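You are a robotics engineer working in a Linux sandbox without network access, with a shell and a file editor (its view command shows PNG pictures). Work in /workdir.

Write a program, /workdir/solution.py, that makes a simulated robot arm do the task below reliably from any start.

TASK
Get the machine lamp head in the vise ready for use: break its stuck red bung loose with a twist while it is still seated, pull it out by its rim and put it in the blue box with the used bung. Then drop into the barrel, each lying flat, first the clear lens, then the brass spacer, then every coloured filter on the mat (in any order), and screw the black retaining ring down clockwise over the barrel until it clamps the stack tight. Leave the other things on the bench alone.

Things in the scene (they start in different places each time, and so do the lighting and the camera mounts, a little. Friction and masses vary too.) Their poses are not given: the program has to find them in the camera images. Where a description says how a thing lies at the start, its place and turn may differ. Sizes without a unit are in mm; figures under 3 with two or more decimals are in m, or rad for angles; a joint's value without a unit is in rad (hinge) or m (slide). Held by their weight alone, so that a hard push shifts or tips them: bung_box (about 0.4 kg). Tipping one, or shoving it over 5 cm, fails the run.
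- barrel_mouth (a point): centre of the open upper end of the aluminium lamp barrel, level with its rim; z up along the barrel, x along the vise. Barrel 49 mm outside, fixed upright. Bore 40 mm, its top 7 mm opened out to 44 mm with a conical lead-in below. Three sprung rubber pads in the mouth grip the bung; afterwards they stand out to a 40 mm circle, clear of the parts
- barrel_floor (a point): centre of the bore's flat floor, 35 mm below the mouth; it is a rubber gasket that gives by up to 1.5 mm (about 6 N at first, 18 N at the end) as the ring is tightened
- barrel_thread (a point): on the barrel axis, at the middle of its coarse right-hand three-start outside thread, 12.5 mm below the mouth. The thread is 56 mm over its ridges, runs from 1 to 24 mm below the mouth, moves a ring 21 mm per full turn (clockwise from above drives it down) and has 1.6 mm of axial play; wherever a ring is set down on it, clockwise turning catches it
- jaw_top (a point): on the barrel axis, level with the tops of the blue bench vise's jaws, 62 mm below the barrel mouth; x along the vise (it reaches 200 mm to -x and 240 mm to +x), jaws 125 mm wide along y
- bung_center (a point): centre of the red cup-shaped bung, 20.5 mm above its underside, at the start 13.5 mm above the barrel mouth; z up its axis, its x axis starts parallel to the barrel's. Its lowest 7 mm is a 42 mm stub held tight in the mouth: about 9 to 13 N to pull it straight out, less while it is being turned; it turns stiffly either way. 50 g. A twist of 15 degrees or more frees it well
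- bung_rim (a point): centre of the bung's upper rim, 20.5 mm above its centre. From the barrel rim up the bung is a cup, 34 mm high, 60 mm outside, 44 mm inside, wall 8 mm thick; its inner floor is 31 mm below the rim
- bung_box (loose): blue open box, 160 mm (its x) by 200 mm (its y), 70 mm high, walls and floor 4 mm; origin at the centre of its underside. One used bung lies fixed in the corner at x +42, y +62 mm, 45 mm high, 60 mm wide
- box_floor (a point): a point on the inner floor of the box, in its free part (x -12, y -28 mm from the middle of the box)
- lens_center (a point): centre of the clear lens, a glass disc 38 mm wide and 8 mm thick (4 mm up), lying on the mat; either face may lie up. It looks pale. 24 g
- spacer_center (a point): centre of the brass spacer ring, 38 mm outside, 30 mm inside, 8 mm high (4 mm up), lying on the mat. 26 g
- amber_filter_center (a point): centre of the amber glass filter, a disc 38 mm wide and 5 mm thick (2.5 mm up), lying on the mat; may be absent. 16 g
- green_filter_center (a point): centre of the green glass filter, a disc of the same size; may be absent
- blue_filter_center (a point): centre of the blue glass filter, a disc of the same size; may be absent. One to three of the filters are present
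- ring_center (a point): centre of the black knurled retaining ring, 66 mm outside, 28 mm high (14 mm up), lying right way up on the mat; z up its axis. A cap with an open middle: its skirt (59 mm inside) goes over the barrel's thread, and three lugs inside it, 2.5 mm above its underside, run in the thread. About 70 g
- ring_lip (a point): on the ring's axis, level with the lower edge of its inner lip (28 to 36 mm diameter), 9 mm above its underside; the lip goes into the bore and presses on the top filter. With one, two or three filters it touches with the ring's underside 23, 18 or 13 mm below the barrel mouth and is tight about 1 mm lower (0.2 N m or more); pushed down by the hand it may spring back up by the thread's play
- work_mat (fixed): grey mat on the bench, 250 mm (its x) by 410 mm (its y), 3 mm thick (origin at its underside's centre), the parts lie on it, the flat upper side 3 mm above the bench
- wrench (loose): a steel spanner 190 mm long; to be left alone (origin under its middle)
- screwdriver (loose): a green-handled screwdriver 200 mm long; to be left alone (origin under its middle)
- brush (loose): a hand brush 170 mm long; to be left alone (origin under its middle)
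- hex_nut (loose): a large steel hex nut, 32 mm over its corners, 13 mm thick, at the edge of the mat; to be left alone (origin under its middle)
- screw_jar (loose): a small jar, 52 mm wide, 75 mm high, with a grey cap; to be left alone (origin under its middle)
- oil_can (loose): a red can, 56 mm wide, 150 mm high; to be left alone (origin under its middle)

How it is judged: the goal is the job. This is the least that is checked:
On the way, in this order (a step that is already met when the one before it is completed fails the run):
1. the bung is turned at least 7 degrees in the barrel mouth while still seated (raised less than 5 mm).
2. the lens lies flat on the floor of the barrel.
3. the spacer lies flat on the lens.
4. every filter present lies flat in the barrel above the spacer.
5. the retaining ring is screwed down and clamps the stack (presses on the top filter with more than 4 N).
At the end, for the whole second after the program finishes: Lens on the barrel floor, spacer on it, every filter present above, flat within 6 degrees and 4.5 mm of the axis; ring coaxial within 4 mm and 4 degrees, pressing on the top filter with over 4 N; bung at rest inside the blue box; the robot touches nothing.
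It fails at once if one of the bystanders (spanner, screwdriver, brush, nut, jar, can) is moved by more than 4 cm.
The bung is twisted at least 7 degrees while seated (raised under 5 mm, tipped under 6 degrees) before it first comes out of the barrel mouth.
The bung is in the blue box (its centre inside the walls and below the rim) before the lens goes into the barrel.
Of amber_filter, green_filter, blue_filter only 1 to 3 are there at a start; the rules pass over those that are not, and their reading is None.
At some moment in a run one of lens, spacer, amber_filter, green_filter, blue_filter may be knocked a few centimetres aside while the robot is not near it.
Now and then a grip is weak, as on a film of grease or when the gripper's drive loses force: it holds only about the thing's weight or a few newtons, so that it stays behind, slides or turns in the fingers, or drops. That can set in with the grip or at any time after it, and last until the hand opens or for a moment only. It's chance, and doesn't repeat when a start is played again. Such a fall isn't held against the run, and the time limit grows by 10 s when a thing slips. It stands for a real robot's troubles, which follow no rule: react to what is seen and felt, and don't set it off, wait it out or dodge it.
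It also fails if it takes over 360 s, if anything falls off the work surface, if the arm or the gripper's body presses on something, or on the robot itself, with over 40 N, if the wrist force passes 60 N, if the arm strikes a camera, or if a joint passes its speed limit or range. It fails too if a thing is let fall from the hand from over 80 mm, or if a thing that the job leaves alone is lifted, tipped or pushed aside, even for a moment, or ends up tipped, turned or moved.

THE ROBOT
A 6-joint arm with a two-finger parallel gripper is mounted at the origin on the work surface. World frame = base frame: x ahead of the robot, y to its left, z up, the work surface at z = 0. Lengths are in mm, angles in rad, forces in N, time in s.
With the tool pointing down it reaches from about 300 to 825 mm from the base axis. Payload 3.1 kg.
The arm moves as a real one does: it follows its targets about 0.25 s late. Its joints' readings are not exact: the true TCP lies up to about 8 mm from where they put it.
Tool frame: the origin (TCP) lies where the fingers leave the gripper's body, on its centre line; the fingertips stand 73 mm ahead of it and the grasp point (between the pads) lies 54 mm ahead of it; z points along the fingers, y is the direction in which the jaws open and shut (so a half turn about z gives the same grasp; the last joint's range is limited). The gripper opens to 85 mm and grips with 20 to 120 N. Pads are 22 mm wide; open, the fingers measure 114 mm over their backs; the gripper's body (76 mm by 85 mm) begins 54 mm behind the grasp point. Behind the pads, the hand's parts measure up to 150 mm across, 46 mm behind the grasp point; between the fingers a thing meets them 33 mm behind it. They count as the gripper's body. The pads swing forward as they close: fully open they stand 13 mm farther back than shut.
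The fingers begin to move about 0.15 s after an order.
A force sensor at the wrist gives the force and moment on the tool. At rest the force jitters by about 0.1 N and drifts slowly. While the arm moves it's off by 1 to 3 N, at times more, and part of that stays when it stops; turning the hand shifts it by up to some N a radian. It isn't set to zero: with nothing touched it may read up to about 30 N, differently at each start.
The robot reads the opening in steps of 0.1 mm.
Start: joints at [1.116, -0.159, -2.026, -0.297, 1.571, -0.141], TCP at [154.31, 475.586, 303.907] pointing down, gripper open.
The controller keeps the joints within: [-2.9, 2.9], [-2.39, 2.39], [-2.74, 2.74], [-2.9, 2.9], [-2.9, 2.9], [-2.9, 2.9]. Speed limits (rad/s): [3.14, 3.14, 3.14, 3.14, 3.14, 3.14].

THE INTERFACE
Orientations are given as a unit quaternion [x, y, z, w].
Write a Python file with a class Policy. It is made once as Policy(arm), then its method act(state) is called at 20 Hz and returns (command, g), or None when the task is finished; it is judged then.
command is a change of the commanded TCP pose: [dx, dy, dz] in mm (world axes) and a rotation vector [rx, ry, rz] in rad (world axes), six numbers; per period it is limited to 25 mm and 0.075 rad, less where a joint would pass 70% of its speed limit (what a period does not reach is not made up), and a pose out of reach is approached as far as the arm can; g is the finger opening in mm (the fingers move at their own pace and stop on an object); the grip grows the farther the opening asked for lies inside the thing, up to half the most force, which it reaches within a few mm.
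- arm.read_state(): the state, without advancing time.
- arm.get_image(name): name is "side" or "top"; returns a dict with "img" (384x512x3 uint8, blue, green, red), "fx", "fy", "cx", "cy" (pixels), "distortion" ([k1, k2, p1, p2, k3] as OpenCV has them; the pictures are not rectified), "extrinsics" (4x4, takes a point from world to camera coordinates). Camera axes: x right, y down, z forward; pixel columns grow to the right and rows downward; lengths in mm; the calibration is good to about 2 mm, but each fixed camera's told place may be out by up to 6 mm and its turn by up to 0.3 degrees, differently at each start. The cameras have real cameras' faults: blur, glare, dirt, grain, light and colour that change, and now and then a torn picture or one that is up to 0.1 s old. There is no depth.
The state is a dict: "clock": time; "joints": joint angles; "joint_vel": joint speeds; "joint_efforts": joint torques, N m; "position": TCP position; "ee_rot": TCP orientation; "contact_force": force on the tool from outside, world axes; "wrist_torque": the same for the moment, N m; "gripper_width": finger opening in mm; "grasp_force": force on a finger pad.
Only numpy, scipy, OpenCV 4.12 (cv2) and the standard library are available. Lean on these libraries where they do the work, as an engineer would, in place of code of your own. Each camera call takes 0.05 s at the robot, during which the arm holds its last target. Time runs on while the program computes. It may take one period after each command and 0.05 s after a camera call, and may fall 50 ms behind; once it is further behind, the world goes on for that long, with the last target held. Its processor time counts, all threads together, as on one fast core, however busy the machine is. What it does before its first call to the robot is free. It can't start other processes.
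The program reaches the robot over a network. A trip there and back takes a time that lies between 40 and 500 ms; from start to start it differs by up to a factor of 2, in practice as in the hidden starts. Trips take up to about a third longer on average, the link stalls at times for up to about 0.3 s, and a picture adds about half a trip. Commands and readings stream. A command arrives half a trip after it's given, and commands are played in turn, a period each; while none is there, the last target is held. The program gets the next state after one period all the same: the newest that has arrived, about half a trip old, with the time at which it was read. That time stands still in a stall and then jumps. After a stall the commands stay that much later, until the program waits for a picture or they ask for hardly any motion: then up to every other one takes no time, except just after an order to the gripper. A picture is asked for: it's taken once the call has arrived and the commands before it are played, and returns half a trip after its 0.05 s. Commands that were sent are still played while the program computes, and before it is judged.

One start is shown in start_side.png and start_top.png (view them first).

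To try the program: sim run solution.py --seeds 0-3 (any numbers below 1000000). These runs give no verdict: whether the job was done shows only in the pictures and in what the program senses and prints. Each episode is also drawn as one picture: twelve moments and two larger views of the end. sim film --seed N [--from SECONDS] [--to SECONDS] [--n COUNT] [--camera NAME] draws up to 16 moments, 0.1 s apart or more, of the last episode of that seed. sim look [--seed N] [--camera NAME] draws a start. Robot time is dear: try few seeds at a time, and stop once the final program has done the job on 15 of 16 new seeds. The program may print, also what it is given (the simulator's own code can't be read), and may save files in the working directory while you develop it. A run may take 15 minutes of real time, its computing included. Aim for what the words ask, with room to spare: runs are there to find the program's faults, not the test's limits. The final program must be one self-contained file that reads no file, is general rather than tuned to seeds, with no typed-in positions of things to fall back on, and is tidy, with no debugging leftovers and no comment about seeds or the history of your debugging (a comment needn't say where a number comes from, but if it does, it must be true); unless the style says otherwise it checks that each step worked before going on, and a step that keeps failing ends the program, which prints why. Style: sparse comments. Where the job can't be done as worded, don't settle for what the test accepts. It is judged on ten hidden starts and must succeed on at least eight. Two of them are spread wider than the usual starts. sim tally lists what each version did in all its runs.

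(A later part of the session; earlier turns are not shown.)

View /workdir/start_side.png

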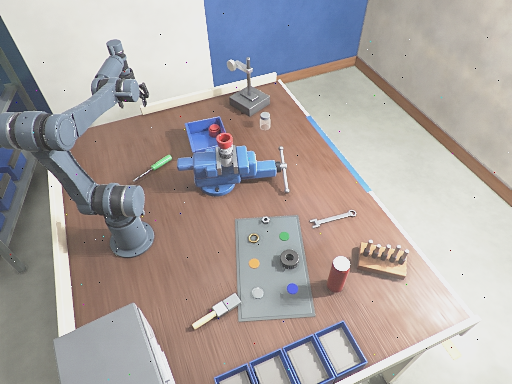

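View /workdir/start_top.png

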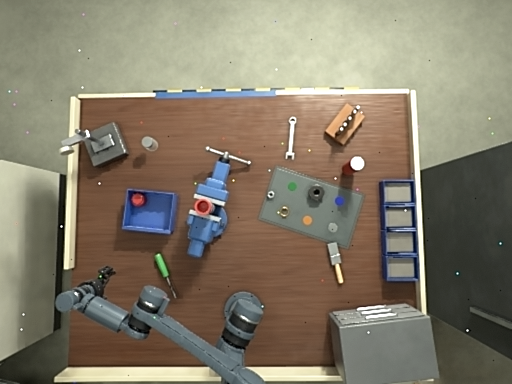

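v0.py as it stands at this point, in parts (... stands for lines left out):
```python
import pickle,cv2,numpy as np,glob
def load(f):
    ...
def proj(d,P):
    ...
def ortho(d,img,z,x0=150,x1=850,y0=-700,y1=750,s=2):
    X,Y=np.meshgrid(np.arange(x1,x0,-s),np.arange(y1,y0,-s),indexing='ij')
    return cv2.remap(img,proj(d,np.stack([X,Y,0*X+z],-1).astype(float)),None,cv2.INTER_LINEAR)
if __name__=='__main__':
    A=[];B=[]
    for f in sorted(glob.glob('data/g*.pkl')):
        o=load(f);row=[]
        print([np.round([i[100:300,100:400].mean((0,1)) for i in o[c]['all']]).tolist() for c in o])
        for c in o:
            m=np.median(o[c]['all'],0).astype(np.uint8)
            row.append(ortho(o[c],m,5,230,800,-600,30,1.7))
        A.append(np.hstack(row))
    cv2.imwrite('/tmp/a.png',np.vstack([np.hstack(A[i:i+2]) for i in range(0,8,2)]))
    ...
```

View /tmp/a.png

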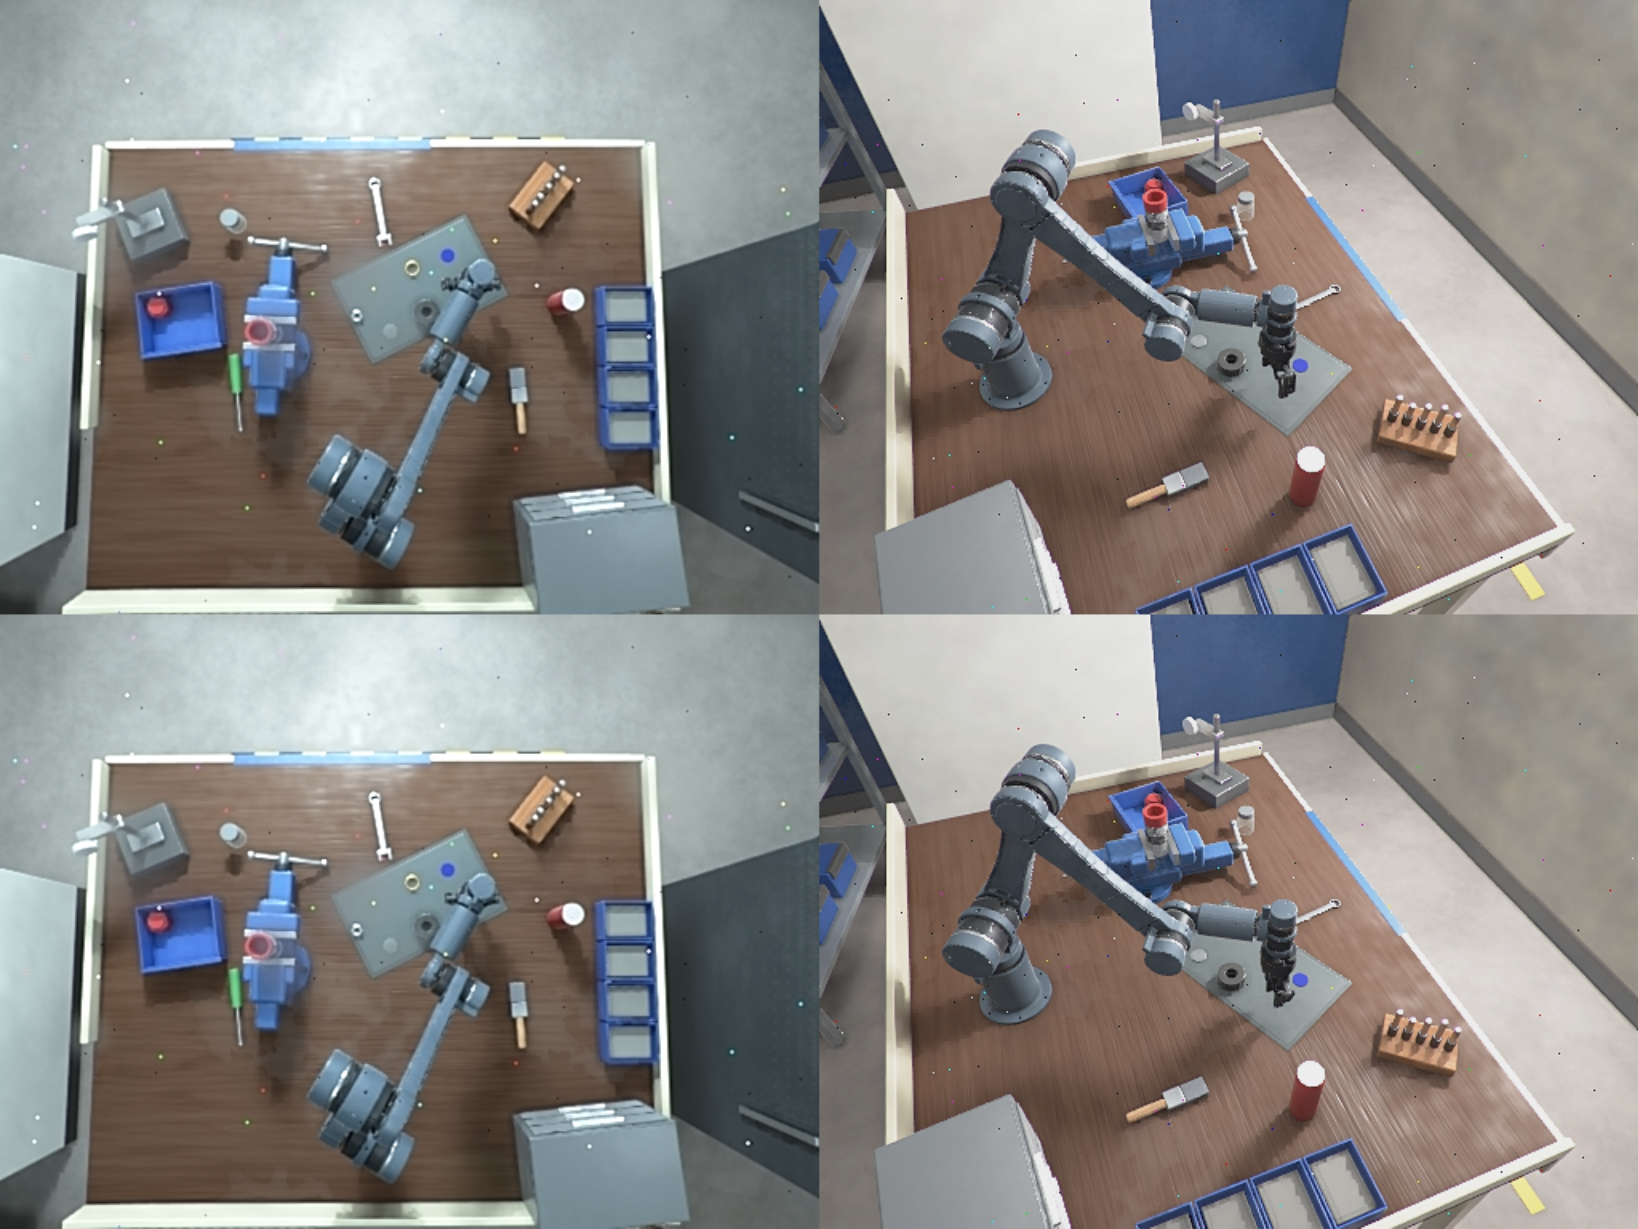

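```bash
cd /workdir; cat > part_vision.py <<'E'
"""Lamp head job: bung out and into the box, optics into the barrel, ring screwed down."""
from functools import lru_cache

import cv2
import numpy as np
from scipy.spatial.transform import Rotation

CAMERAS = ("top", "side")
FILTERS = ("amber", "green", "blue")
HEIGHT = {"amber": 5, "green": 5, "blue": 5, "spacer": 8, "ring": 28, "lens": 8}
MAT_TOP = 3.0
DISC_WIDTH, RING_WIDTH, BUNG_WIDTH = 38.0, 66.0, 60.0
CUP_HEIGHT, BUNG_HEIGHT, BORE_DEPTH = 34.0, 41.0, 35.0
BENCH = (np.array([100.0, -800.0]), np.array([900.0, 800.0]))

# Weights on log blue, green, red.
RED, GREY_COOL, BOX_BLUE = (0, -1, 1), (0.5, 0.5, -1), (1, -1, 0)
BRIGHT = (1 / 3, 1 / 3, 1 / 3)
TINT = {"amber": (-1, 0, 1), "green": (-0.5, 1, -0.5), "blue": (1, -0.5, -0.5),
        "spacer": (-1, 0.5, 0.5), "ring": (-1 / 3, -1 / 3, -1 / 3), "lens": BRIGHT}
MIN_SCORE = {"amber": 0.15, "green": 0.1, "blue": 0.15, "spacer": 0.06, "ring": 0.08, "lens": 0.03}


class Failure(Exception):
    pass


def unit(angle):
    return np.array([np.cos(angle), np.sin(angle)])


def turned(xy, angle):
    c, s = unit(angle)
    return np.asarray(xy, float) @ np.array([[c, s], [-s, c]])


class Grid:
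    """A horizontal raster: columns along x, rows along y."""

    def __init__(self, low, high, step):
        self.low, self.step = np.asarray(low, float), step
        self.size = tuple(int(n) + 1 for n in (np.asarray(high) - self.low) / step)

    @classmethod
    def around(cls, xy, reach, step=2.0):
        return cls(xy[:2] - reach, xy[:2] + reach, step)

    def points(self):
        return self.low + self.step * np.dstack(np.meshgrid(*map(np.arange, self.size)))

    def distance(self, xy):
        return np.linalg.norm(self.points() - xy[:2], axis=2)

    def best(self, score):
        _, value, _, cell = cv2.minMaxLoc(score)
        return self.low + self.step * np.array(cell), value

    def peak_near(self, score, xy, reach):
        near = np.where(self.distance(xy) <= reach, score, score.min())
        top = near.max()
        weight = np.maximum(near - (top - 0.3 * abs(top) - 1e-6), 0)
        return (self.points() * weight[..., None]).sum((0, 1)) / weight.sum()


class View:
    """Median of some pictures of one camera; shift corrects the camera's told place."""

    def __init__(self, frames, shift):
        f = frames[0]
        image = np.median([frame["img"] for frame in frames], axis=0)
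        self.log = np.log(image + 12).astype(np.float32)
        self.k = np.array([[f["fx"], 0, f["cx"]], [0, f["fy"], f["cy"]], [0, 0, 1]])
        self.distortion = np.asarray(f["distortion"], float)
        extrinsics = np.asarray(f["extrinsics"], float)
        self.rot = extrinsics[:3, :3]
        self.told = -self.rot.T @ extrinsics[:3, 3]
        self.shift = shift

    @property
    def eye(self):
        return self.told + self.shift

    def plan(self, grid, z, tint):
        """One colour feature of the picture, resampled on the level plane at height z."""
        to_camera = self.rot @ np.column_stack(
            [[grid.step, 0, 0], [0, grid.step, 0], np.r_[grid.low, z] - self.eye])
        maps = cv2.initUndistortRectifyMap(self.k, self.distortion, np.eye(3),
                                           np.linalg.inv(to_camera), grid.size, cv2.CV_32FC1)
        feature = self.log @ np.float32(tint)
        return cv2.remap(feature, *maps, cv2.INTER_LINEAR, borderMode=cv2.BORDER_REPLICATE)

    def on_plane(self, points, z):
        """Where the lines of sight through the points meet the plane at height z."""
        ray = np.asarray(points, float) - self.eye
        return (self.eye + ray * (z - self.eye[2]) / ray[..., 2:])[..., :2]


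def offsets(reach, step):
    axis = np.arange(-int(reach / step), int(reach / step) + 1) * step
    return np.dstack(np.meshgrid(axis, axis))


def mean_kernel(mask):
    return (mask / mask.sum()).astype(np.float32)


def correlate(image, kernel):
    return cv2.filter2D(image, -1, kernel, borderType=cv2.BORDER_REPLICATE)


@lru_cache(None)
def band(inner, outer, step, sector=None):
    xy = offsets(48, step)
    radius = np.linalg.norm(xy, axis=2)
    mask = (radius >= inner) & (radius <= outer)
    if sector is not None:
        mask &= xy @ unit(sector * np.pi / 4) >= radius * np.cos(np.pi / 7)
    return mean_kernel(mask)


def roundness(image, step, inside, outside):
    """Contrast of a band against the one round it: that of the third weakest of eight sectors."""
    sectors = [correlate(image, band(*inside, step, s) - band(*outside, step, s)) for s in range(8)]
    return np.sort(sectors, axis=0)[2]


def part_maps(view, grid, name, base=MAT_TOP):
    """A map of how much each place looks like the part, and a sharper one for its centre."""
    step = grid.step
    z = base + HEIGHT[name] * (1 if name == "ring" else 0.65)
    image = view.plan(grid, z, TINT[name])

    def contrast(a, b):
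        return correlate(image, band(*a, step) - band(*b, step))

    if name == "ring":
        hole = contrast((0, 12), (17, 28))
        return np.minimum(roundness(image, step, (17, 29), (39, 48)), hole + 0.1), hole
    if name == "spacer":
        wall = contrast((14, 20), (0, 9))
        score = np.minimum(roundness(image, step, (14, 20), (24, 31)), 2 * wall)
        return score, wall + contrast((14, 20), (23, 29))
    score = np.minimum(roundness(image, step, (9, 17), (22, 29)), contrast((0, 7), (22, 29)))
    return score, contrast((8, 19), (19.1, 28))


def find_parts(views, grid, allowed, names, slack, base=MAT_TOP):
    """name -> (centre in each view, score), for the parts that all the views agree on."""
    found = {}
    allowed = allowed.copy()
    spread = np.uint8(np.linalg.norm(offsets(slack, grid.step), axis=2) <= slack)
    for name in (n for n in HEIGHT if n in names):
        maps = [part_maps(view, grid, name, base) for view in views]
        scores = [maps[0][0]] + [cv2.dilate(score, spread) for score, _ in maps[1:]]
        joint = np.minimum(np.mean(scores, axis=0), 3 * np.min(scores, axis=0))
        xy, score = grid.best(np.where(allowed, joint, -1))
        if score < MIN_SCORE[name]:
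            continue
        centres = []
        for likeness, sharp in maps:
            rough = grid.peak_near(likeness, xy, slack + 4)
            centres.append(grid.peak_near(sharp, rough, 9))
        found[name] = np.array(centres), score
        allowed &= grid.distance(centres[0]) > (44 if name == "ring" else 26)
    return found


def in_rectangle(xy, centre, angle, size):
    return (np.abs(turned(xy - centre, -angle)) <= np.array(size) / 2).all(axis=-1)


def best_pose(grid, angles, score_at):
    poses = [(*grid.best(score_at(angle)), angle) for angle in angles]
    xy, score, angle = max(poses, key=lambda pose: pose[1])
    return xy, angle, score


def find_mat(views):
    grid = Grid(*BENCH, 8.0)
    image = np.mean([view.plan(grid, MAT_TOP, GREY_COOL) for view in views], axis=0)
    wood = np.median(image)
    xy = offsets(290, grid.step)

    def score_at(angle):
        local = turned(xy, -angle)
        sides = []
        for axis, half, other in ((0, 125, 205), (1, 205, 125)):
            along = np.abs(local[..., 1 - axis]) < other
            for sign in (1, -1):
                out = sign * local[..., axis] - half
                kernel = (mean_kernel(along & (out < 0) & (out > -35))
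                          - mean_kernel(along & (out > 0) & (out < 35)))
                sides.append(correlate(image - wood, kernel))
        return np.min(sides, axis=0) + 0.2 * np.mean(sides, axis=0)

    centre, angle, score = best_pose(grid, np.radians(np.arange(0, 180, 5)), score_at)
    if score < 0.02:
        raise Failure("the mat is not to be seen")
    return centre, angle


def red_spots(view, z):
    """The round red things in the top view that have blue about them, best first."""
    grid = Grid(*BENCH, 4.0)
    red = roundness(view.plan(grid, z, RED), grid.step, (0, 25), (36, 48))
    cool = view.plan(grid, z, GREY_COOL)
    radius = np.linalg.norm(offsets(72, grid.step), axis=2)
    blue = correlate(cool - np.median(cool), mean_kernel((radius > 40) & (radius < 72)))
    score = np.minimum(red, 2 * blue)
    while True:
        xy, value = grid.best(score)
        if value < 0.05:
            return
        yield np.r_[grid.peak_near(red, xy, 16), z]
        score[grid.distance(xy) < 50] = -1


def fit_box(view, spot):
    """Pose and score of the box, taking the red spot for the used bung in its corner."""
    corner = view.on_plane(spot, 35)
    grid = Grid.around(corner, 280, 4.0)
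    image = view.plan(grid, 35, BOX_BLUE)
    allowed = grid.distance(corner)
    xy = offsets(170, grid.step)

    def score_at(angle):
        used = turned((42, 62), angle)
        inside = in_rectangle(xy, 0, angle, (160, 205))
        about = in_rectangle(xy, 0, angle, (210, 260)) & ~inside
        inside &= np.linalg.norm(xy - used, axis=2) > 38
        score = correlate(image, mean_kernel(inside) - mean_kernel(about))
        return np.where(grid.distance(corner - used) < 14, score, -1)

    return best_pose(grid, np.radians(np.arange(0, 360, 6)), score_at)


def outline(view, grid, z, centre, radius, height):
    """Mask, on the plane at height z, of an upright cylinder as the camera sees it."""
    circle = radius * unit(np.linspace(0, 2 * np.pi, 32)).T + centre[:2]
    rims = np.vstack([np.c_[circle, np.full(32, centre[2] + h)] for h in (-height / 2, height / 2)])
    cells = (view.on_plane(rims, z) - grid.low) / grid.step
    mask = np.zeros(grid.size[::-1], np.uint8)
    cv2.fillConvexPoly(mask, cv2.convexHull(np.int32(np.round(cells * 16))), 1, shift=4)
    return mask > 0


def fit_cup(view, guess, used, reach):
    """Shift the cup's outline onto the red in the picture, ignoring the used bung behind it."""
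    z = guess[2]
    grid, window = Grid.around(guess, 100, 1.0), Grid.around(guess, 70, 1.0)
    image = view.plan(grid, z, RED)
    known = np.float32(~outline(view, grid, z, used, 36, 55))
    inside = outline(view, window, z, guess, BUNG_WIDTH / 2, CUP_HEIGHT)
    edge = inside & ~outline(view, window, z, guess, BUNG_WIDTH / 2 - 9, CUP_HEIGHT)
    about = mean_kernel(outline(view, window, z, guess, BUNG_WIDTH / 2 + 9, CUP_HEIGHT) & ~inside)
    share = correlate(known, about)
    score = correlate(image, mean_kernel(edge)) - correlate(image * known, about) / (share + 1e-3)
    score = np.where((grid.distance(guess) <= reach) & (share > 0.4), score, -1)
    xy, value = grid.best(score)
    return np.r_[grid.peak_near(score, xy, 4), z], value


def triangulate(views, points):
    rays = [(p - v.eye) / np.linalg.norm(p - v.eye) for v, p in zip(views, points)]
    across = [np.eye(3) - np.outer(ray, ray) for ray in rays]
    return np.linalg.solve(sum(across), sum(a @ p for a, p in zip(across, points)))


def find_bung_and_box(views):
    """Centre of the bung's cup, and the box's centre and turn."""
    top, side = views
    spots = [spot for spot, _ in zip(red_spots(top, 120), range(2))]
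    if len(spots) < 2:
        raise Failure("the two red bungs are not both to be seen")
    boxes = [fit_box(top, spot) for spot in spots]
    which = int(boxes[1][2] > boxes[0][2])
    used = np.r_[top.on_plane(spots[which], 35), 25]
    sight = [np.r_[top.on_plane(spots[1 - which], z), z] for z in range(110, 400, 20)]
    cup = max(sight, key=lambda guess: fit_cup(side, guess, used, 16)[1])
    for reach in (18, 10):
        cup = triangulate(views, [fit_cup(view, cup, used, reach)[0] for view in views])
    return cup, boxes[which][:2]
E
cat > tv.py <<'E'
import pickle,glob,time,sys
from part_vision import *
import part_vision as pv
np.set_printoptions(precision=1,suppress=True,linewidth=200)
MS=dict(pv.MIN_SCORE)
T=[]
for f in sorted(glob.glob('data/g*.pkl')):
    ims,log=pickle.load(open(f,'rb'))
    sh={c:np.zeros(3) for c in CAMERAS}
    V=[View([i for n,i in ims if n==c],sh[c]) for c in CAMERAS]
    t=time.process_time()
    mc,ma=find_mat(V);t1=time.process_time()
    g=Grid.around(mc,290);al=in_rectangle(g.points(),mc,ma,(270,430))
    P=find_parts(V,g,al,HEIGHT,26);t2=time.process_time()
    d=np.array([c[0]-c[1] for c,s in P.values()]);m=np.median(d,0)
    sh['top'][:2]-=m/2;sh['side'][:2]+=m/2
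    P=find_parts(V,g,al,HEIGHT,6)
    t2b=time.process_time()
    cup,box=find_bung_and_box(V);t3=time.process_time()
    print(f[-7:-4],mc,round(np.degrees(ma)),'d',m,'cup',cup,'box',box[0],round(np.degrees(box[1])),'t %.1f %.1f %.1f'%(t1-t,t2-t1,t3-t2b))
    print('    ',' '.join('%s %.2f %s'%(n,s,c[0]-c[1]) for n,(c,s) in P.items()))
    rest=al.copy()
    for n,(c,s) in P.items(): rest&=g.distance(c[0])>26
    for k in MS: pv.MIN_SCORE[k]=-9
    print('     false:',' '.join('%s %.2f'%(n,find_parts(V,g,rest if n=='lens' or n=='spacer' else al&(g.distance(P[n][0][0])>45 if n in P else True),[n],26)[n][1]) for n in HEIGHT))
    pv.MIN_SCORE.update(MS)
    G=Grid((200,-550),(800,720),2.5)
    im=np.uint8(np.clip(np.dstack([np.exp(V[0].plan(G,20,e))-12 for e in np.eye(3)]),0,255)).copy()
    px=lambda p:tuple(int(round(v)) for v in (p[:2]-G.low)/G.step)
    for n,(c,s) in P.items(): cv2.putText(im,n[:2],px(c[0]+[15,0]),0,.4,(0,255,255)); cv2.circle(im,px(c[0]),1,(0,0,0),-1)
    for c,a,sz in((mc,ma,(125,205)),(*box,(80,100))):
        cv2.polylines(im,[np.int32([px(c+turned(np.array(sz)*k,a)) for k in((1,1),(1,-1),(-1,-1),(-1,1))])],True,(0,255,0))
    cv2.circle(im,px(box[0]+turned((42,62),box[1])),2,(0,255,0))
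    cv2.circle(im,px(V[0].on_plane(cup,20)),2,(0,255,255))
    T.append(im)
while len(T)%8:T.append(T[0]*0)
cv2.imwrite('/tmp/a.png',np.vstack([np.hstack(T[i:i+8]) for i in range(0,len(T),8)]))
E
python3 tv.py
```

View /tmp/a.png

```text
g00 [ 548. -120.] 25 d [9.7 2.1] cup [429.2 248.8 232.7] box [462.2 510.5] 0 t 0.2 0.8 0.6
     blue 0.64 [-0.8 -0.1] ring 0.19 [ 3.  -1.4] lens 0.18 [-2.6 -6.6]
     false: amber 0.15 green 0.02 blue 0.07 spacer 0.02 ring 0.19 lens 0.18
g01 [ 516. -200.] 175 d [-4.2 16.5] cup [647.9 207.5 228.3] box [508.3 480. ] 0 t 0.2 0.7 0.6
     green 0.32 [ 0.3 -0. ] ring 0.26 [0.7 2.5] lens 0.36 [-1.  -4.9]
     false: amber 0.14 green 0.02 blue 0.04 spacer 0.02 ring 0.13 lens 0.21
g02 [ 436. -288.] 165 d [-0.2 -5. ] cup [394.5 251.1 241.8] box [506.7 460. ] 0 t 0.2 0.7 0.6
     amber 0.60 [-0.4  0.6] green 0.36 [-0.9  0. ] blue 0.70 [ 0.1 -0.3] ring 0.29 [1.  5.3] lens 0.25 [-0.3 -1. ]
     false: amber 0.16 green 0.02 blue 0.06 spacer 0.04 ring 0.25 lens 0.14
g03 [ 500. -240.] 175 d [-1.5  0.4] cup [499.2 129.9 244.4] box [558. 398.] 0 t 0.2 0.7 0.6
     amber 0.59 [0.1 0.5] ring 0.29 [-2.6  6.6] lens 0.24 [ 0.  -0.9]
     false: amber 0.17 green 0.03 blue 0.07 spacer 0.02 ring 0.20 lens 0.15
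g04 [ 516. -168.] 5 d [-0.6  0.4] cup [444.4 194.7 238.7] box [546.  409.4] 0 t 0.2 0.7 0.6
     green 0.34 [-0.1 -0.6] blue 0.67 [0.  0.5] ring 0.27 [0.4 1.5] lens 0.23 [ 0.  -2.7]
     false: amber 0.14 green 0.02 blue 0.05 spacer 0.03 ring 0.20 lens 0.08
g05 [ 500. -272.] 5 d [-6.5 -9.5] cup [556.4  78.5 239.9] box [394.6 424. ] 12 t 0.2 0.7 0.6
     blue 0.64 [0.7 2.8] ring 0.24 [-0.6  3.5] lens 0.23 [-0.6 -4.8]
     false: amber 0.15 green 0.03 blue 0.04 spacer 0.07 ring 0.25 lens 0.29
g06 [ 436. -256.] 170 d [-0.8 -1. ] cup [482.2  93.8 229.2] box [503.1 357. ] 0 t 0.2 0.7 0.5
     amber 0.48 [ 0.3 -0.2] blue 0.58 [-0.4  0.2] ring 0.19 [1.5 1.5] lens 0.23 [ 0.  -2.1]
     false: amber 0.11 green 0.03 blue 0.06 spacer 0.05 ring 0.09 lens 0.18
g07 [ 516. -304.] 170 d [ 3.1 -5.3] cup [621.4 272.  234.5] box [390.5 478. ] 0 t 0.2 0.7 0.6
     amber 0.55 [0.1 0.1] green 0.34 [-0.3  0. ] blue 0.67 [0.  0.3] ring 0.27 [-0.1  3.2] lens 0.21 [ 0.5 -1.8]
     false: amber 0.14 green 0.02 blue 0.06 spacer 0.04 ring 0.21 lens 0.09
g08 [ 476. -240.] 0 d [2.3 5.1] cup [487.9 151.5 239.6] box [528.9 447.1] 0 t 0.2 0.7 0.6
     amber 0.58 [-0.3  0.1] blue 0.67 [ 0.2 -0. ] ring 0.24 [-7.2 19.5] lens 0.23 [ 0.5 -0.3]
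     false: amber 0.16 green 0.03 blue 0.05 spacer 0.03 ring 0.22 lens 0.13
g09 [ 444. -296.] 5 d [11.8 -1.9] cup [544.1  98.9 228.4] box [487.5 480.2] 0 t 0.2 0.7 0.6
     blue 0.56 [ 0. -0.] ring 0.20 [2.2 3. ] lens 0.16 [-0.8 -1.9]
     false: amber 0.10 green 0.01 blue 0.04 spacer 0.04 ring 0.16 lens 0.09
g10 [ 508. -232.] 170 d [  1.5 -10. ] cup [521.2 215.3 239.6] box [394.7 427.3] 6 t 0.2 0.7 0.6
     blue 0.59 [-1.   2.4] ring 0.20 [0.5 3.4] lens 0.36 [ 0.9 -2.3]
     false: amber 0.15 green 0.02 blue 0.04 spacer 0.05 ring 0.16 lens 0.22
g11 [ 468. -288.] 10 d [-8.7 -0.8] cup [509.1 229.  235.1] box [467.4 451.6] 0 t 0.2 0.7 0.6
     amber 0.36 [-1.2  0.4] ring 0.18 [-1.7 10.9] lens 0.15 [-0.1 -3.8]
     false: amber 0.11 green 0.04 blue 0.04 spacer 0.04 ring 0.16 lens 0.07
g12 [ 476. -200.] 0 d [6.4 0.1] cup [617.6 198.3 230.3] box [404.5 432.4] 0 t 0.2 0.8 0.6
     amber 0.59 [ 0.1 -0.6] blue 0.65 [1.6 0.2] ring 0.23 [-0.4  3.4] lens 0.23 [-0.6  0.1]
     false: amber 0.18 green 0.03 blue 0.06 spacer 0.11 ring 0.16 lens 0.19
g13 [ 484. -248.] 0 d [10.1  1.3] cup [450.3 136.7 227.9] box [484.  431.4] 0 t 0.2 0.7 0.6
     amber 0.58 [0.2 0.3] green 0.32 [-0.2  0.3] blue 0.58 [-0.1  0. ] ring 0.23 [0.  2.7] lens 0.37 [-1.  -3.9]
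     false: amber 0.15 green 0.02 blue 0.10 spacer 0.03 ring 0.10 lens 0.24
g14 [ 508. -248.] 5 d [2.6 3.6] cup [487.7  79.2 240.8] box [481.8 349.3] 0 t 0.2 0.7 0.6
     amber 0.60 [-0.  -0.1] green 0.34 [-1. -0.] blue 0.64 [0.2 0. ] ring 0.19 [3.4 1.5] lens 0.21 [-0.9 -1.1]
     false: amber 0.16 green 0.02 blue 0.04 spacer 0.02 ring 0.10 lens 0.18
g15 [ 508. -304.] 165 d [-0.4  6.8] cup [569.2 125.7 227.9] box [436.4 395.2] 348 t 0.2 0.8 0.6
     amber 0.57 [-0.5 -0.6] green 0.31 [-0.1 -0.2] blue 0.62 [ 0.6 -0. ] ring 0.25 [1.5 1.8] lens 0.22 [0.1 0.2]
     false: amber 0.14 green 0.03 blue 0.04 spacer 0.02 ring 0.17 lens 0.12
```

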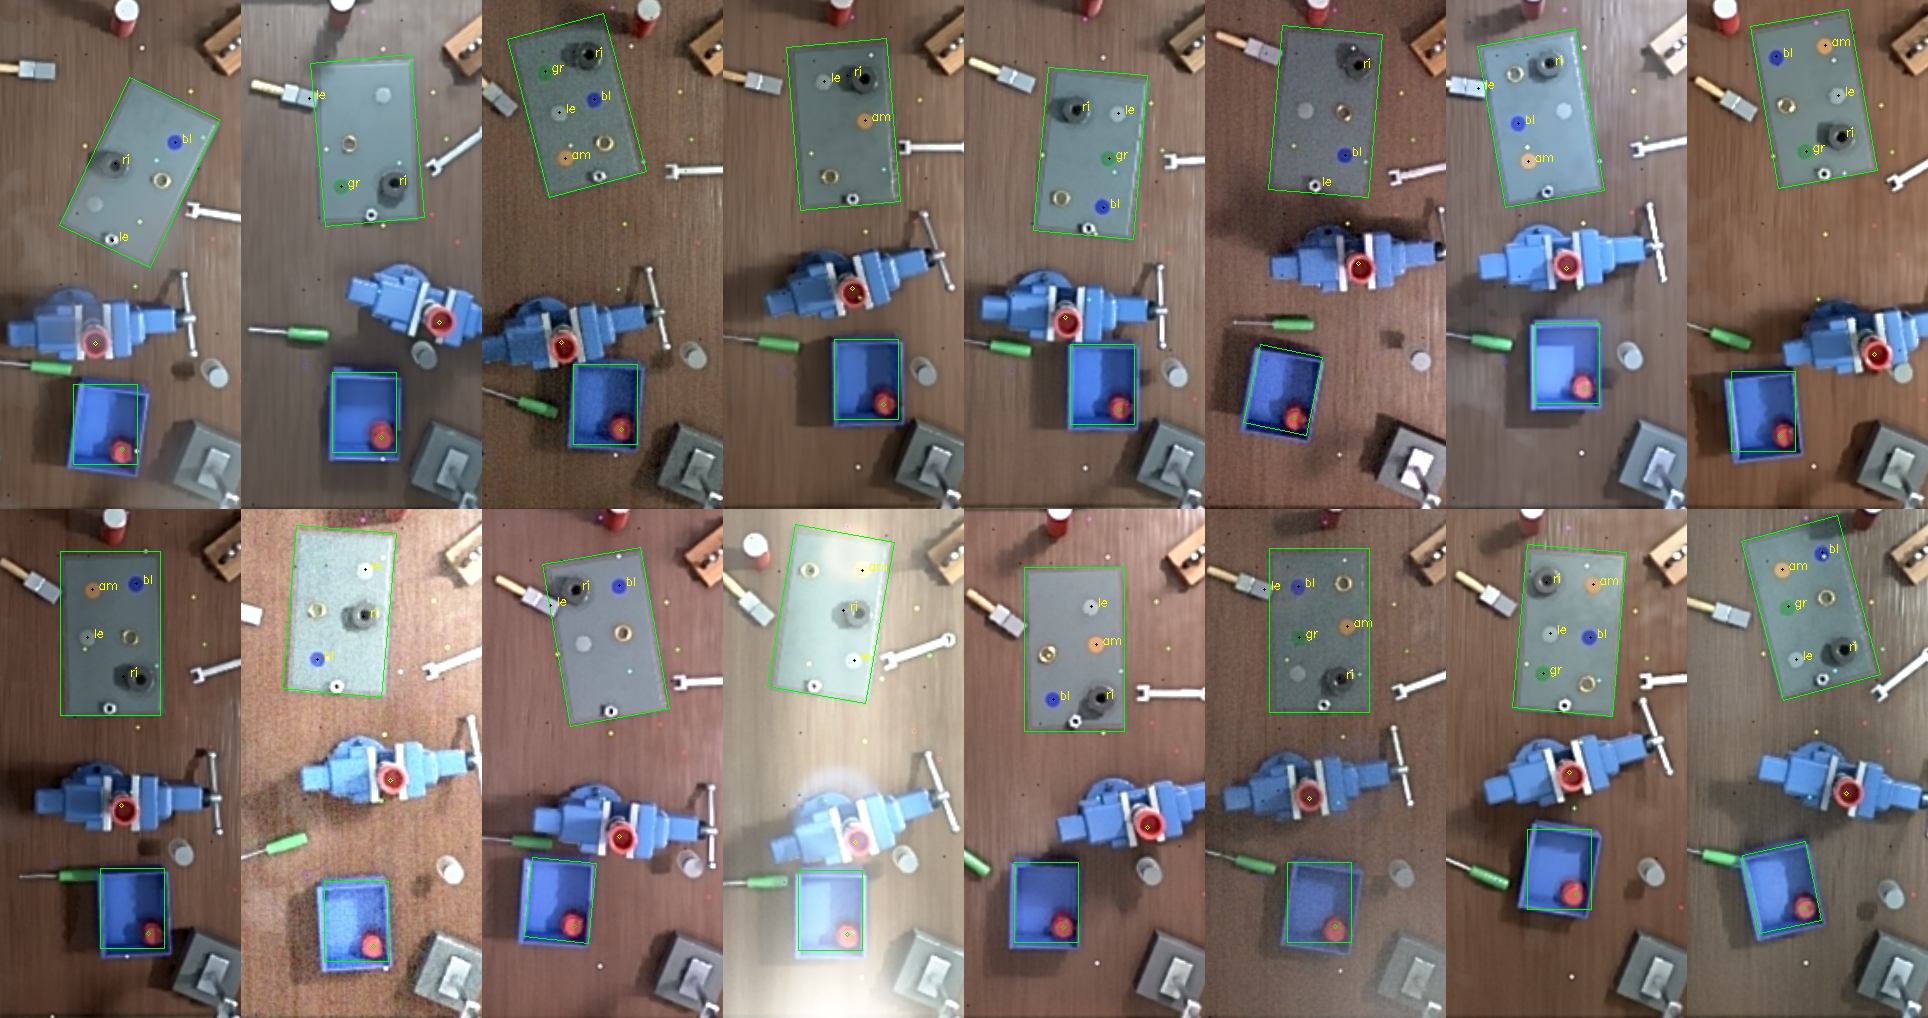

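```bash
cd /workdir; cat > tv2.py <<'E'
import pickle,glob
from part_vision import *
rows=[]
for k in (0,1,2,3,5,8,9,11,12,13):
    ims,log=pickle.load(open('data/g%02d.pkl'%k,'rb'))
    sh={c:np.zeros(3) for c in CAMERAS}
    V=[View([i for n,i in ims if n==c],sh[c]) for c in CAMERAS]
    mc,ma=find_mat(V)
    g=Grid.around(mc,290);al=in_rectangle(g.points(),mc,ma,(230,390))
    P=find_parts(V,g,al,HEIGHT,26)
    d=np.array([c[0]-c[1] for n,(c,s) in P.items() if n in FILTERS]);m=np.median(d,0)
    sh['top'][:2]-=m/2;sh['side'][:2]+=m/2
    P=find_parts(V,g,al,HEIGHT,6)
    cup,box=find_bung_and_box(V)
    a=al.copy()
    for n,(c,s) in P.items():
        if n in FILTERS:a&=g.distance(c[0])>40
    sp=g.best(np.where(a,cv2.GaussianBlur(V[1].plan(g,8,(-1,.5,.5)),None,6),-1))[0]
    row=[]
    for p,z in((sp,9),(P['ring'][0][1],31),(P['lens'][0][1],9),(cup,cup[2])):
        G=Grid.around(p,60,.75)
        for v in V:
            im=np.uint8(np.clip(np.dstack([np.exp(v.plan(G,z,e))-12 for e in np.eye(3)]),0,255)).copy()
            if z>100:
                c,_=cv2.findContours(np.uint8(outline(v,G,z,cup,30,34)),0,1);cv2.drawContours(im,c,-1,(0,255,0))
            row.append(im)
    rows.append(np.hstack(row))
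cv2.imwrite('/tmp/a.png',np.vstack(rows))
E
python3 tv2.py
```

View /tmp/a.png

```text
Traceback (most recent call last):
  File "/workdir/tv2.py", line 27, in <module>
    rows.append(np.hstack(row))
                ~~~~~~~~~^^^^^
ValueError: all the input array dimensions except for the concatenation axis must match exactly, but along dimension 0, the array at index 0 has size 161 and the array at index 6 has size 160
```

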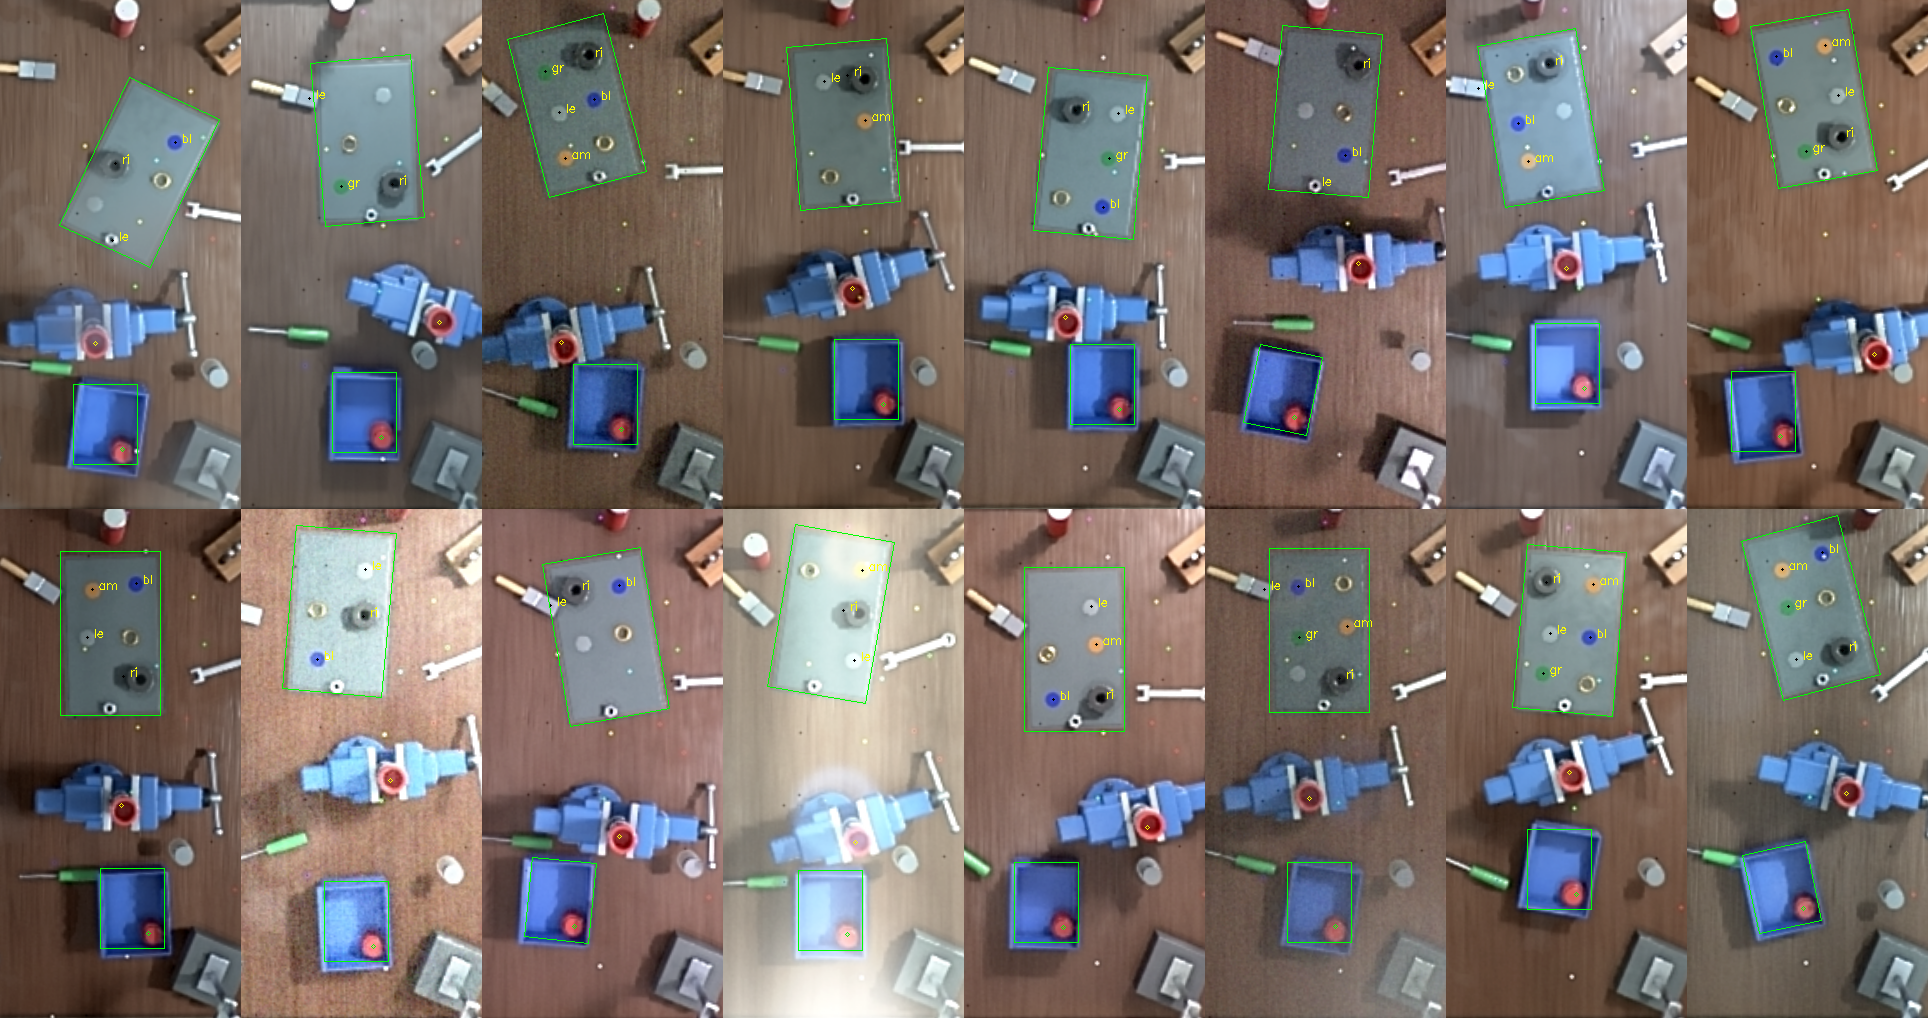

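```bash
cd /workdir; sed -i 's/int(n) + 1 for n in (np.asarray(high)/round(n) + 1 for n in (np.asarray(high)/' part_vision.py; python3 tv2.py
```

View /tmp/a.png

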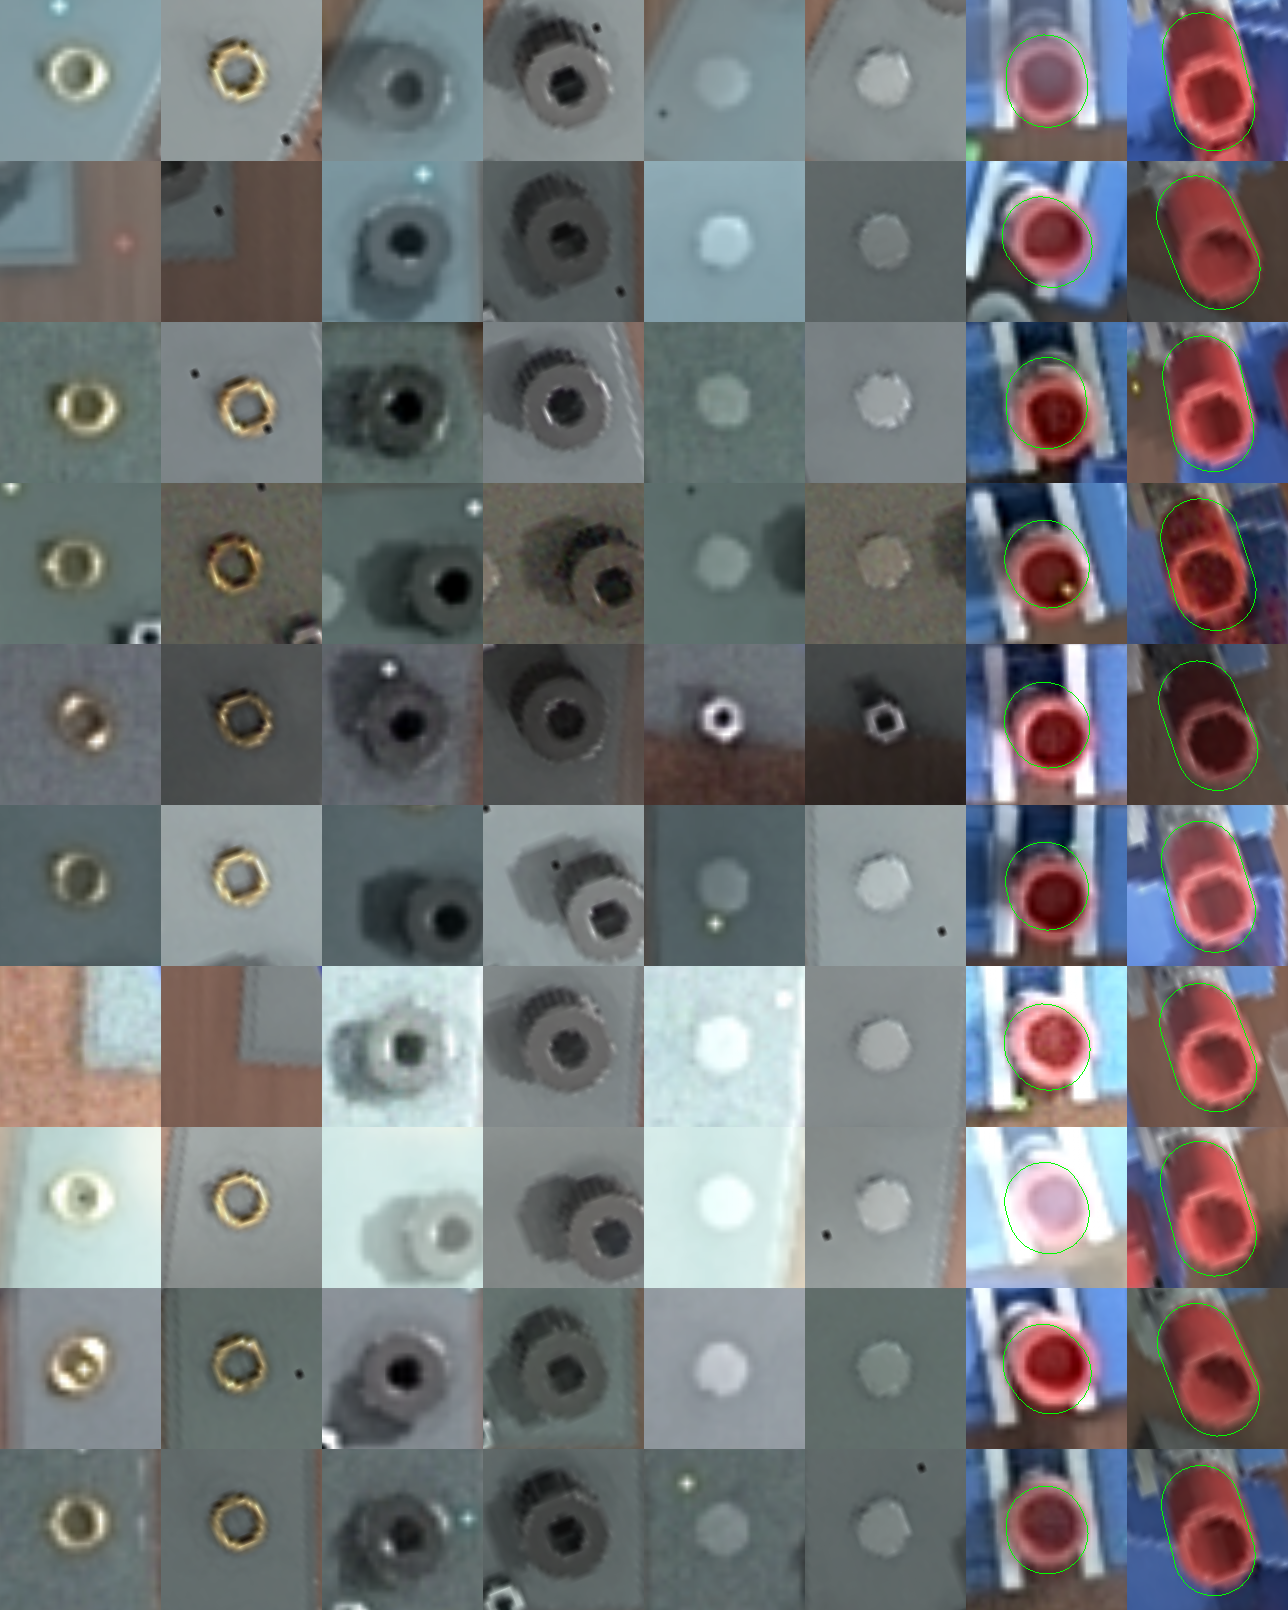

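```bash
cd /workdir; python3 - <<'E'
s=open('part_vision.py').read()
a=s.index('def part_maps');b=s.index('def find_parts')
s=s[:a]+'''def part_maps(view, grid, name, base=MAT_TOP):
    """A map of how much each place looks like the part, and a sharper one for its centre."""
    step = grid.step
    z = base + HEIGHT[name] * (1 if name == "ring" else 0.65)
    image = view.plan(grid, z, TINT[name])

    def contrast(a, b):
        return correlate(image, band(*a, step) - band(*b, step))

    if name == "ring":
        dark = contrast((17, 28), (39, 48))
        hole = roundness(image, step, (0, 12), (17, 28))
        return np.minimum(hole, 2 * dark + 0.1), contrast((0, 14), (14.1, 24))
    if name == "spacer" and view.name == "side":  # the top camera smears colour over its hole
        wall = contrast((13, 20), (0, 9))
        score = np.minimum(roundness(image, step, (13, 20), (24, 31)), 2 * wall)
        return score, wall + contrast((13, 20), (23, 29))
    middle = band(0, 13, step)
    spread = np.sqrt(np.abs(correlate(image ** 2, middle) - correlate(image, middle) ** 2))
    return roundness(image, step, (9, 17), (22, 29)) - spread, contrast((8, 19), (19.1, 28))


'''+s[b:]
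s=s.replace('''    def __init__(self, frames, shift):
        f = frames[0]''','''    def __init__(self, name, frames, shift):
        self.name, f = name, frames[0]''')
a=s.index('def triangulate')
s=s[:a]+'''def fit_hollow(view, guess):
    """Centre of the cup's dark hollow inside its bright rim, carried down to the cup's middle."""
    z = guess[2] + CUP_HEIGHT / 2
    grid = Grid.around(guess, 60, 1.0)
    score = correlate(view.plan(grid, z, (0, 0.5, 0.5)), band(22, 29, 1.0) - band(13, 21, 1.0))
    return np.r_[grid.peak_near(score, guess, 12), guess[2]]


'''+s[a:]
s=s.replace('''    for reach in (18, 10):
        cup = triangulate(views, [fit_cup(view, cup, used, reach)[0] for view in views])
''','''    for reach in (18, 10, 10):
        cup = triangulate(views, [fit_hollow(top, cup), fit_cup(side, cup, used, reach)[0]])
''').replace("    allowed = grid.distance(corner)\n","")
s=s.replace('"amber": 0.15, "green": 0.1, "blue": 0.15, "spacer": 0.06, "ring": 0.08, "lens": 0.03','"amber": 0.15, "green": 0.09, "blue": 0.15, "spacer": 0.05, "ring": 0.08, "lens": 0.04')
open('part_vision.py','w').write(s)
E
sed -i 's/View(\[i/View(c,[i/; s/(270,430)/(215,375)/' tv.py tv2.py
sed -i "s/rest if n=='lens' or n=='spacer' else al&(g.distance(P\[n\]\[0\]\[0\])>45 if n in P else True)/rest if n in('lens','spacer','ring') else al\&(g.distance(P[n][0][0])>45 if n in P else True)/; s/rest&=g.distance(c\[0\])>26/rest\&=g.distance(c[0])>(44 if n=='ring' else 26)/" tv.py; python3 tv.py
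```

```text
g00 [ 548. -120.] 25 d [9.  2.1] cup [429.7 243.7 235.8] box [462.6 510.5] 0 t 0.2 0.8 0.6
     blue 0.61 [-0.2 -0.1] spacer 0.18 [-2.6 -0.8] ring 0.36 [1.6 3.5] lens 0.16 [0.2 0.2]
     false: amber 0.12 green 0.01 blue 0.03 spacer 0.00 ring 0.18 lens 0.03
g01 [ 516. -200.] 175 d [-3. 16.] cup [647.8 198.8 235.1] box [507.8 480.4] 0 t 0.2 0.8 0.6
     green 0.30 [-0.9  0.5] spacer 0.18 [ 0. -0.] ring 0.41 [-0.4  1.9] lens 0.20 [-0.1 -0.7]
     false: amber 0.13 green 0.01 blue 0.02 spacer 0.00 ring 0.13 lens 0.09
g02 [ 436. -288.] 165 d [-0.3 -5.2] cup [400.4 260.7 232.6] box [506.7 460.1] 0 t 0.2 0.8 0.6
     amber 0.54 [0.2 0.4] green 0.33 [-0.7  0.1] blue 0.67 [ 0.2 -0.1] spacer 0.21 [-6.2 -1. ] ring 0.59 [1.7 1.7] lens 0.25 [-0.2 -0.9]
     false: amber 0.11 green 0.01 blue 0.02 spacer 0.00 ring 0.24 lens 0.11
g03 [ 500. -240.] 175 d [-1.5  0. ] cup [500.4 139.6 236.3] box [558.1 398.2] 0 t 0.2 0.8 0.5
     amber 0.52 [0.1 0.6] spacer 0.20 [-3.7 -0.7] ring 0.37 [0.3 2.6] lens 0.22 [-0.  -0.5]
     false: amber 0.14 green 0.01 blue 0.02 spacer 0.02 ring 0.27 lens 0.03
g04 [ 516. -168.] 5 d [-0.6  0.2] cup [449.2 205.7 229.5] box [546.  409.5] 0 t 0.2 0.8 0.6
     green 0.31 [-0.1 -0.4] blue 0.64 [0.  0.7] spacer 0.21 [-1.6  0.1] ring 0.44 [0.7 1.4] lens 0.21 [ 0.  -2.6]
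     false: amber 0.13 green 0.01 blue 0.03 spacer 0.00 ring 0.27 lens 0.05
g05 [ 500. -272.] 5 d [-5.7 -7.1] cup [561.   87.5 232.8] box [394.2 424. ] 12 t 0.2 0.8 0.6
     blue 0.60 [-0.1  0.3] spacer 0.19 [-3.6 -6. ] ring 0.44 [0.5 0.9] lens 0.20 [-0.  -0.2]
     false: amber 0.14 green 0.01 blue 0.02 spacer 0.03 ring 0.25 lens 0.07
g06 [ 436. -256.] 170 d [-0.4 -0.8] cup [482.4  82.7 239.2] box [502.8 356.9] 0 t 0.2 0.8 0.6
     amber 0.43 [-0.2 -0.6] blue 0.56 [-0.7 -0. ] spacer 0.16 [0. 1.] ring 0.32 [0.2 2. ] lens 0.17 [-1.4 -0.9]
     false: amber 0.11 green 0.01 blue 0.02 spacer 0.00 ring 0.23 lens 0.03
g07 [ 516. -304.] 170 d [ 3.1 -5.3] cup [625.4 268.3 236.9] box [390.5 477.9] 0 t 0.2 0.8 0.5
     amber 0.50 [0.2 0. ] green 0.31 [-0.3 -0.1] blue 0.64 [0.  0.2] spacer 0.15 [-6.4 -2.7] ring 0.43 [1.1 2.1] lens 0.20 [ 0.5 -1.9]
     false: amber 0.10 green 0.01 blue 0.04 spacer 0.00 ring 0.35 lens 0.06
g08 [ 476. -240.] 0 d [2.5 5.1] cup [493.2 161.7 229.4] box [528.8 447.1] 0 t 0.2 0.8 0.6
     amber 0.53 [-0.6  0.1] blue 0.64 [-0.  -0.1] spacer 0.19 [-1.6  0.3] ring 0.37 [1.4 3.3] lens 0.21 [ 0.2 -0.4]
     false: amber 0.12 green 0.02 blue 0.02 spacer 0.01 ring 0.32 lens 0.06
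g09 [ 444. -296.] 5 d [11.4 -1.7] cup [546.7  91.4 235. ] box [487.8 480. ] 0 t 0.2 0.8 0.6
     blue 0.53 [ 0.4 -0.2] spacer 0.18 [-3.1  0.3] ring 0.34 [1.2 0.6] lens 0.16 [-0.4 -2.1]
     false: amber 0.11 green 0.00 blue 0.02 spacer 0.01 ring 0.24 lens 0.03
g10 [ 508. -232.] 170 d [ 1. -8.] cup [526.8 216.6 238. ] box [394.9 426.6] 6 t 0.2 0.8 0.6
     blue 0.56 [-0.5  0.4] spacer 0.18 [-5.7 -2. ] ring 0.33 [1.  1.9] lens 0.21 [ 0.6 -0.4]
     false: amber 0.12 green 0.01 blue 0.01 spacer 0.00 ring 0.12 lens 0.07
g11 [ 468. -288.] 10 d [-9.6 -2.6] cup [512.  221.9 239.4] box [467.9 452.5] 0 t 0.2 0.8 0.6
     amber 0.29 [-0.9  1.5] spacer 0.14 [-4.  -0.6] ring 0.31 [2.3 0.5] lens 0.14 [ 0.8 -2.2]
     false: amber 0.11 green 0.04 blue 0.03 spacer 0.00 ring 0.22 lens 0.02
g12 [ 476. -200.] 0 d [6.5 0.1] cup [618.  187.7 239. ] box [404.4 432.4] 0 t 0.2 0.8 0.6
     amber 0.54 [ 0.  -0.6] blue 0.62 [1.5 0.1] spacer 0.20 [-0.1  5.7] ring 0.39 [ 0.7 -0.4] lens 0.21 [-0.6  0. ]
     false: amber 0.14 green 0.02 blue 0.04 spacer 0.00 ring 0.13 lens 0.08
g13 [ 484. -248.] 0 d [10.   1.4] cup [452.1 127.5 234.8] box [484.1 431.4] 0 t 0.2 0.8 0.6
     amber 0.53 [ 0.6 -0.1] green 0.29 [-0.   0.2] blue 0.55 [-0. -0.] spacer 0.22 [-4.5  0.5] ring 0.45 [2.4 0.5] lens 0.23 [-0.7 -0.4]
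     false: amber 0.15 green 0.01 blue 0.07 spacer 0.00 ring 0.24 lens 0.05
g14 [ 508. -248.] 5 d [2.3 3.6] cup [493.2  86.7 232.4] box [481.9 349.3] 0 t 0.2 0.8 0.6
     amber 0.55 [ 0.2 -0.1] green 0.31 [-0.6  0. ] blue 0.61 [0.5 0. ] spacer 0.20 [-0.3  0.8] ring 0.33 [1.9 1. ] lens 0.20 [-0.5 -1.1]
     false: amber 0.13 green 0.01 blue 0.02 spacer 0.00 ring 0.12 lens 0.10
g15 [ 508. -304.] 165 d [-0.4  6.8] cup [572.4 121.3 230.8] box [436.5 395.2] 348 t 0.2 0.8 0.6
     amber 0.52 [-0.3 -0.6] green 0.29 [-0.  -0.3] blue 0.48 [ 0.7 -0.1] spacer 0.21 [-2.6  0. ] ring 0.41 [3. 2.] lens 0.21 [0.1 0.1]
     false: amber 0.14 green 0.01 blue 0.02 spacer 0.00 ring 0.24 lens 0.09
```

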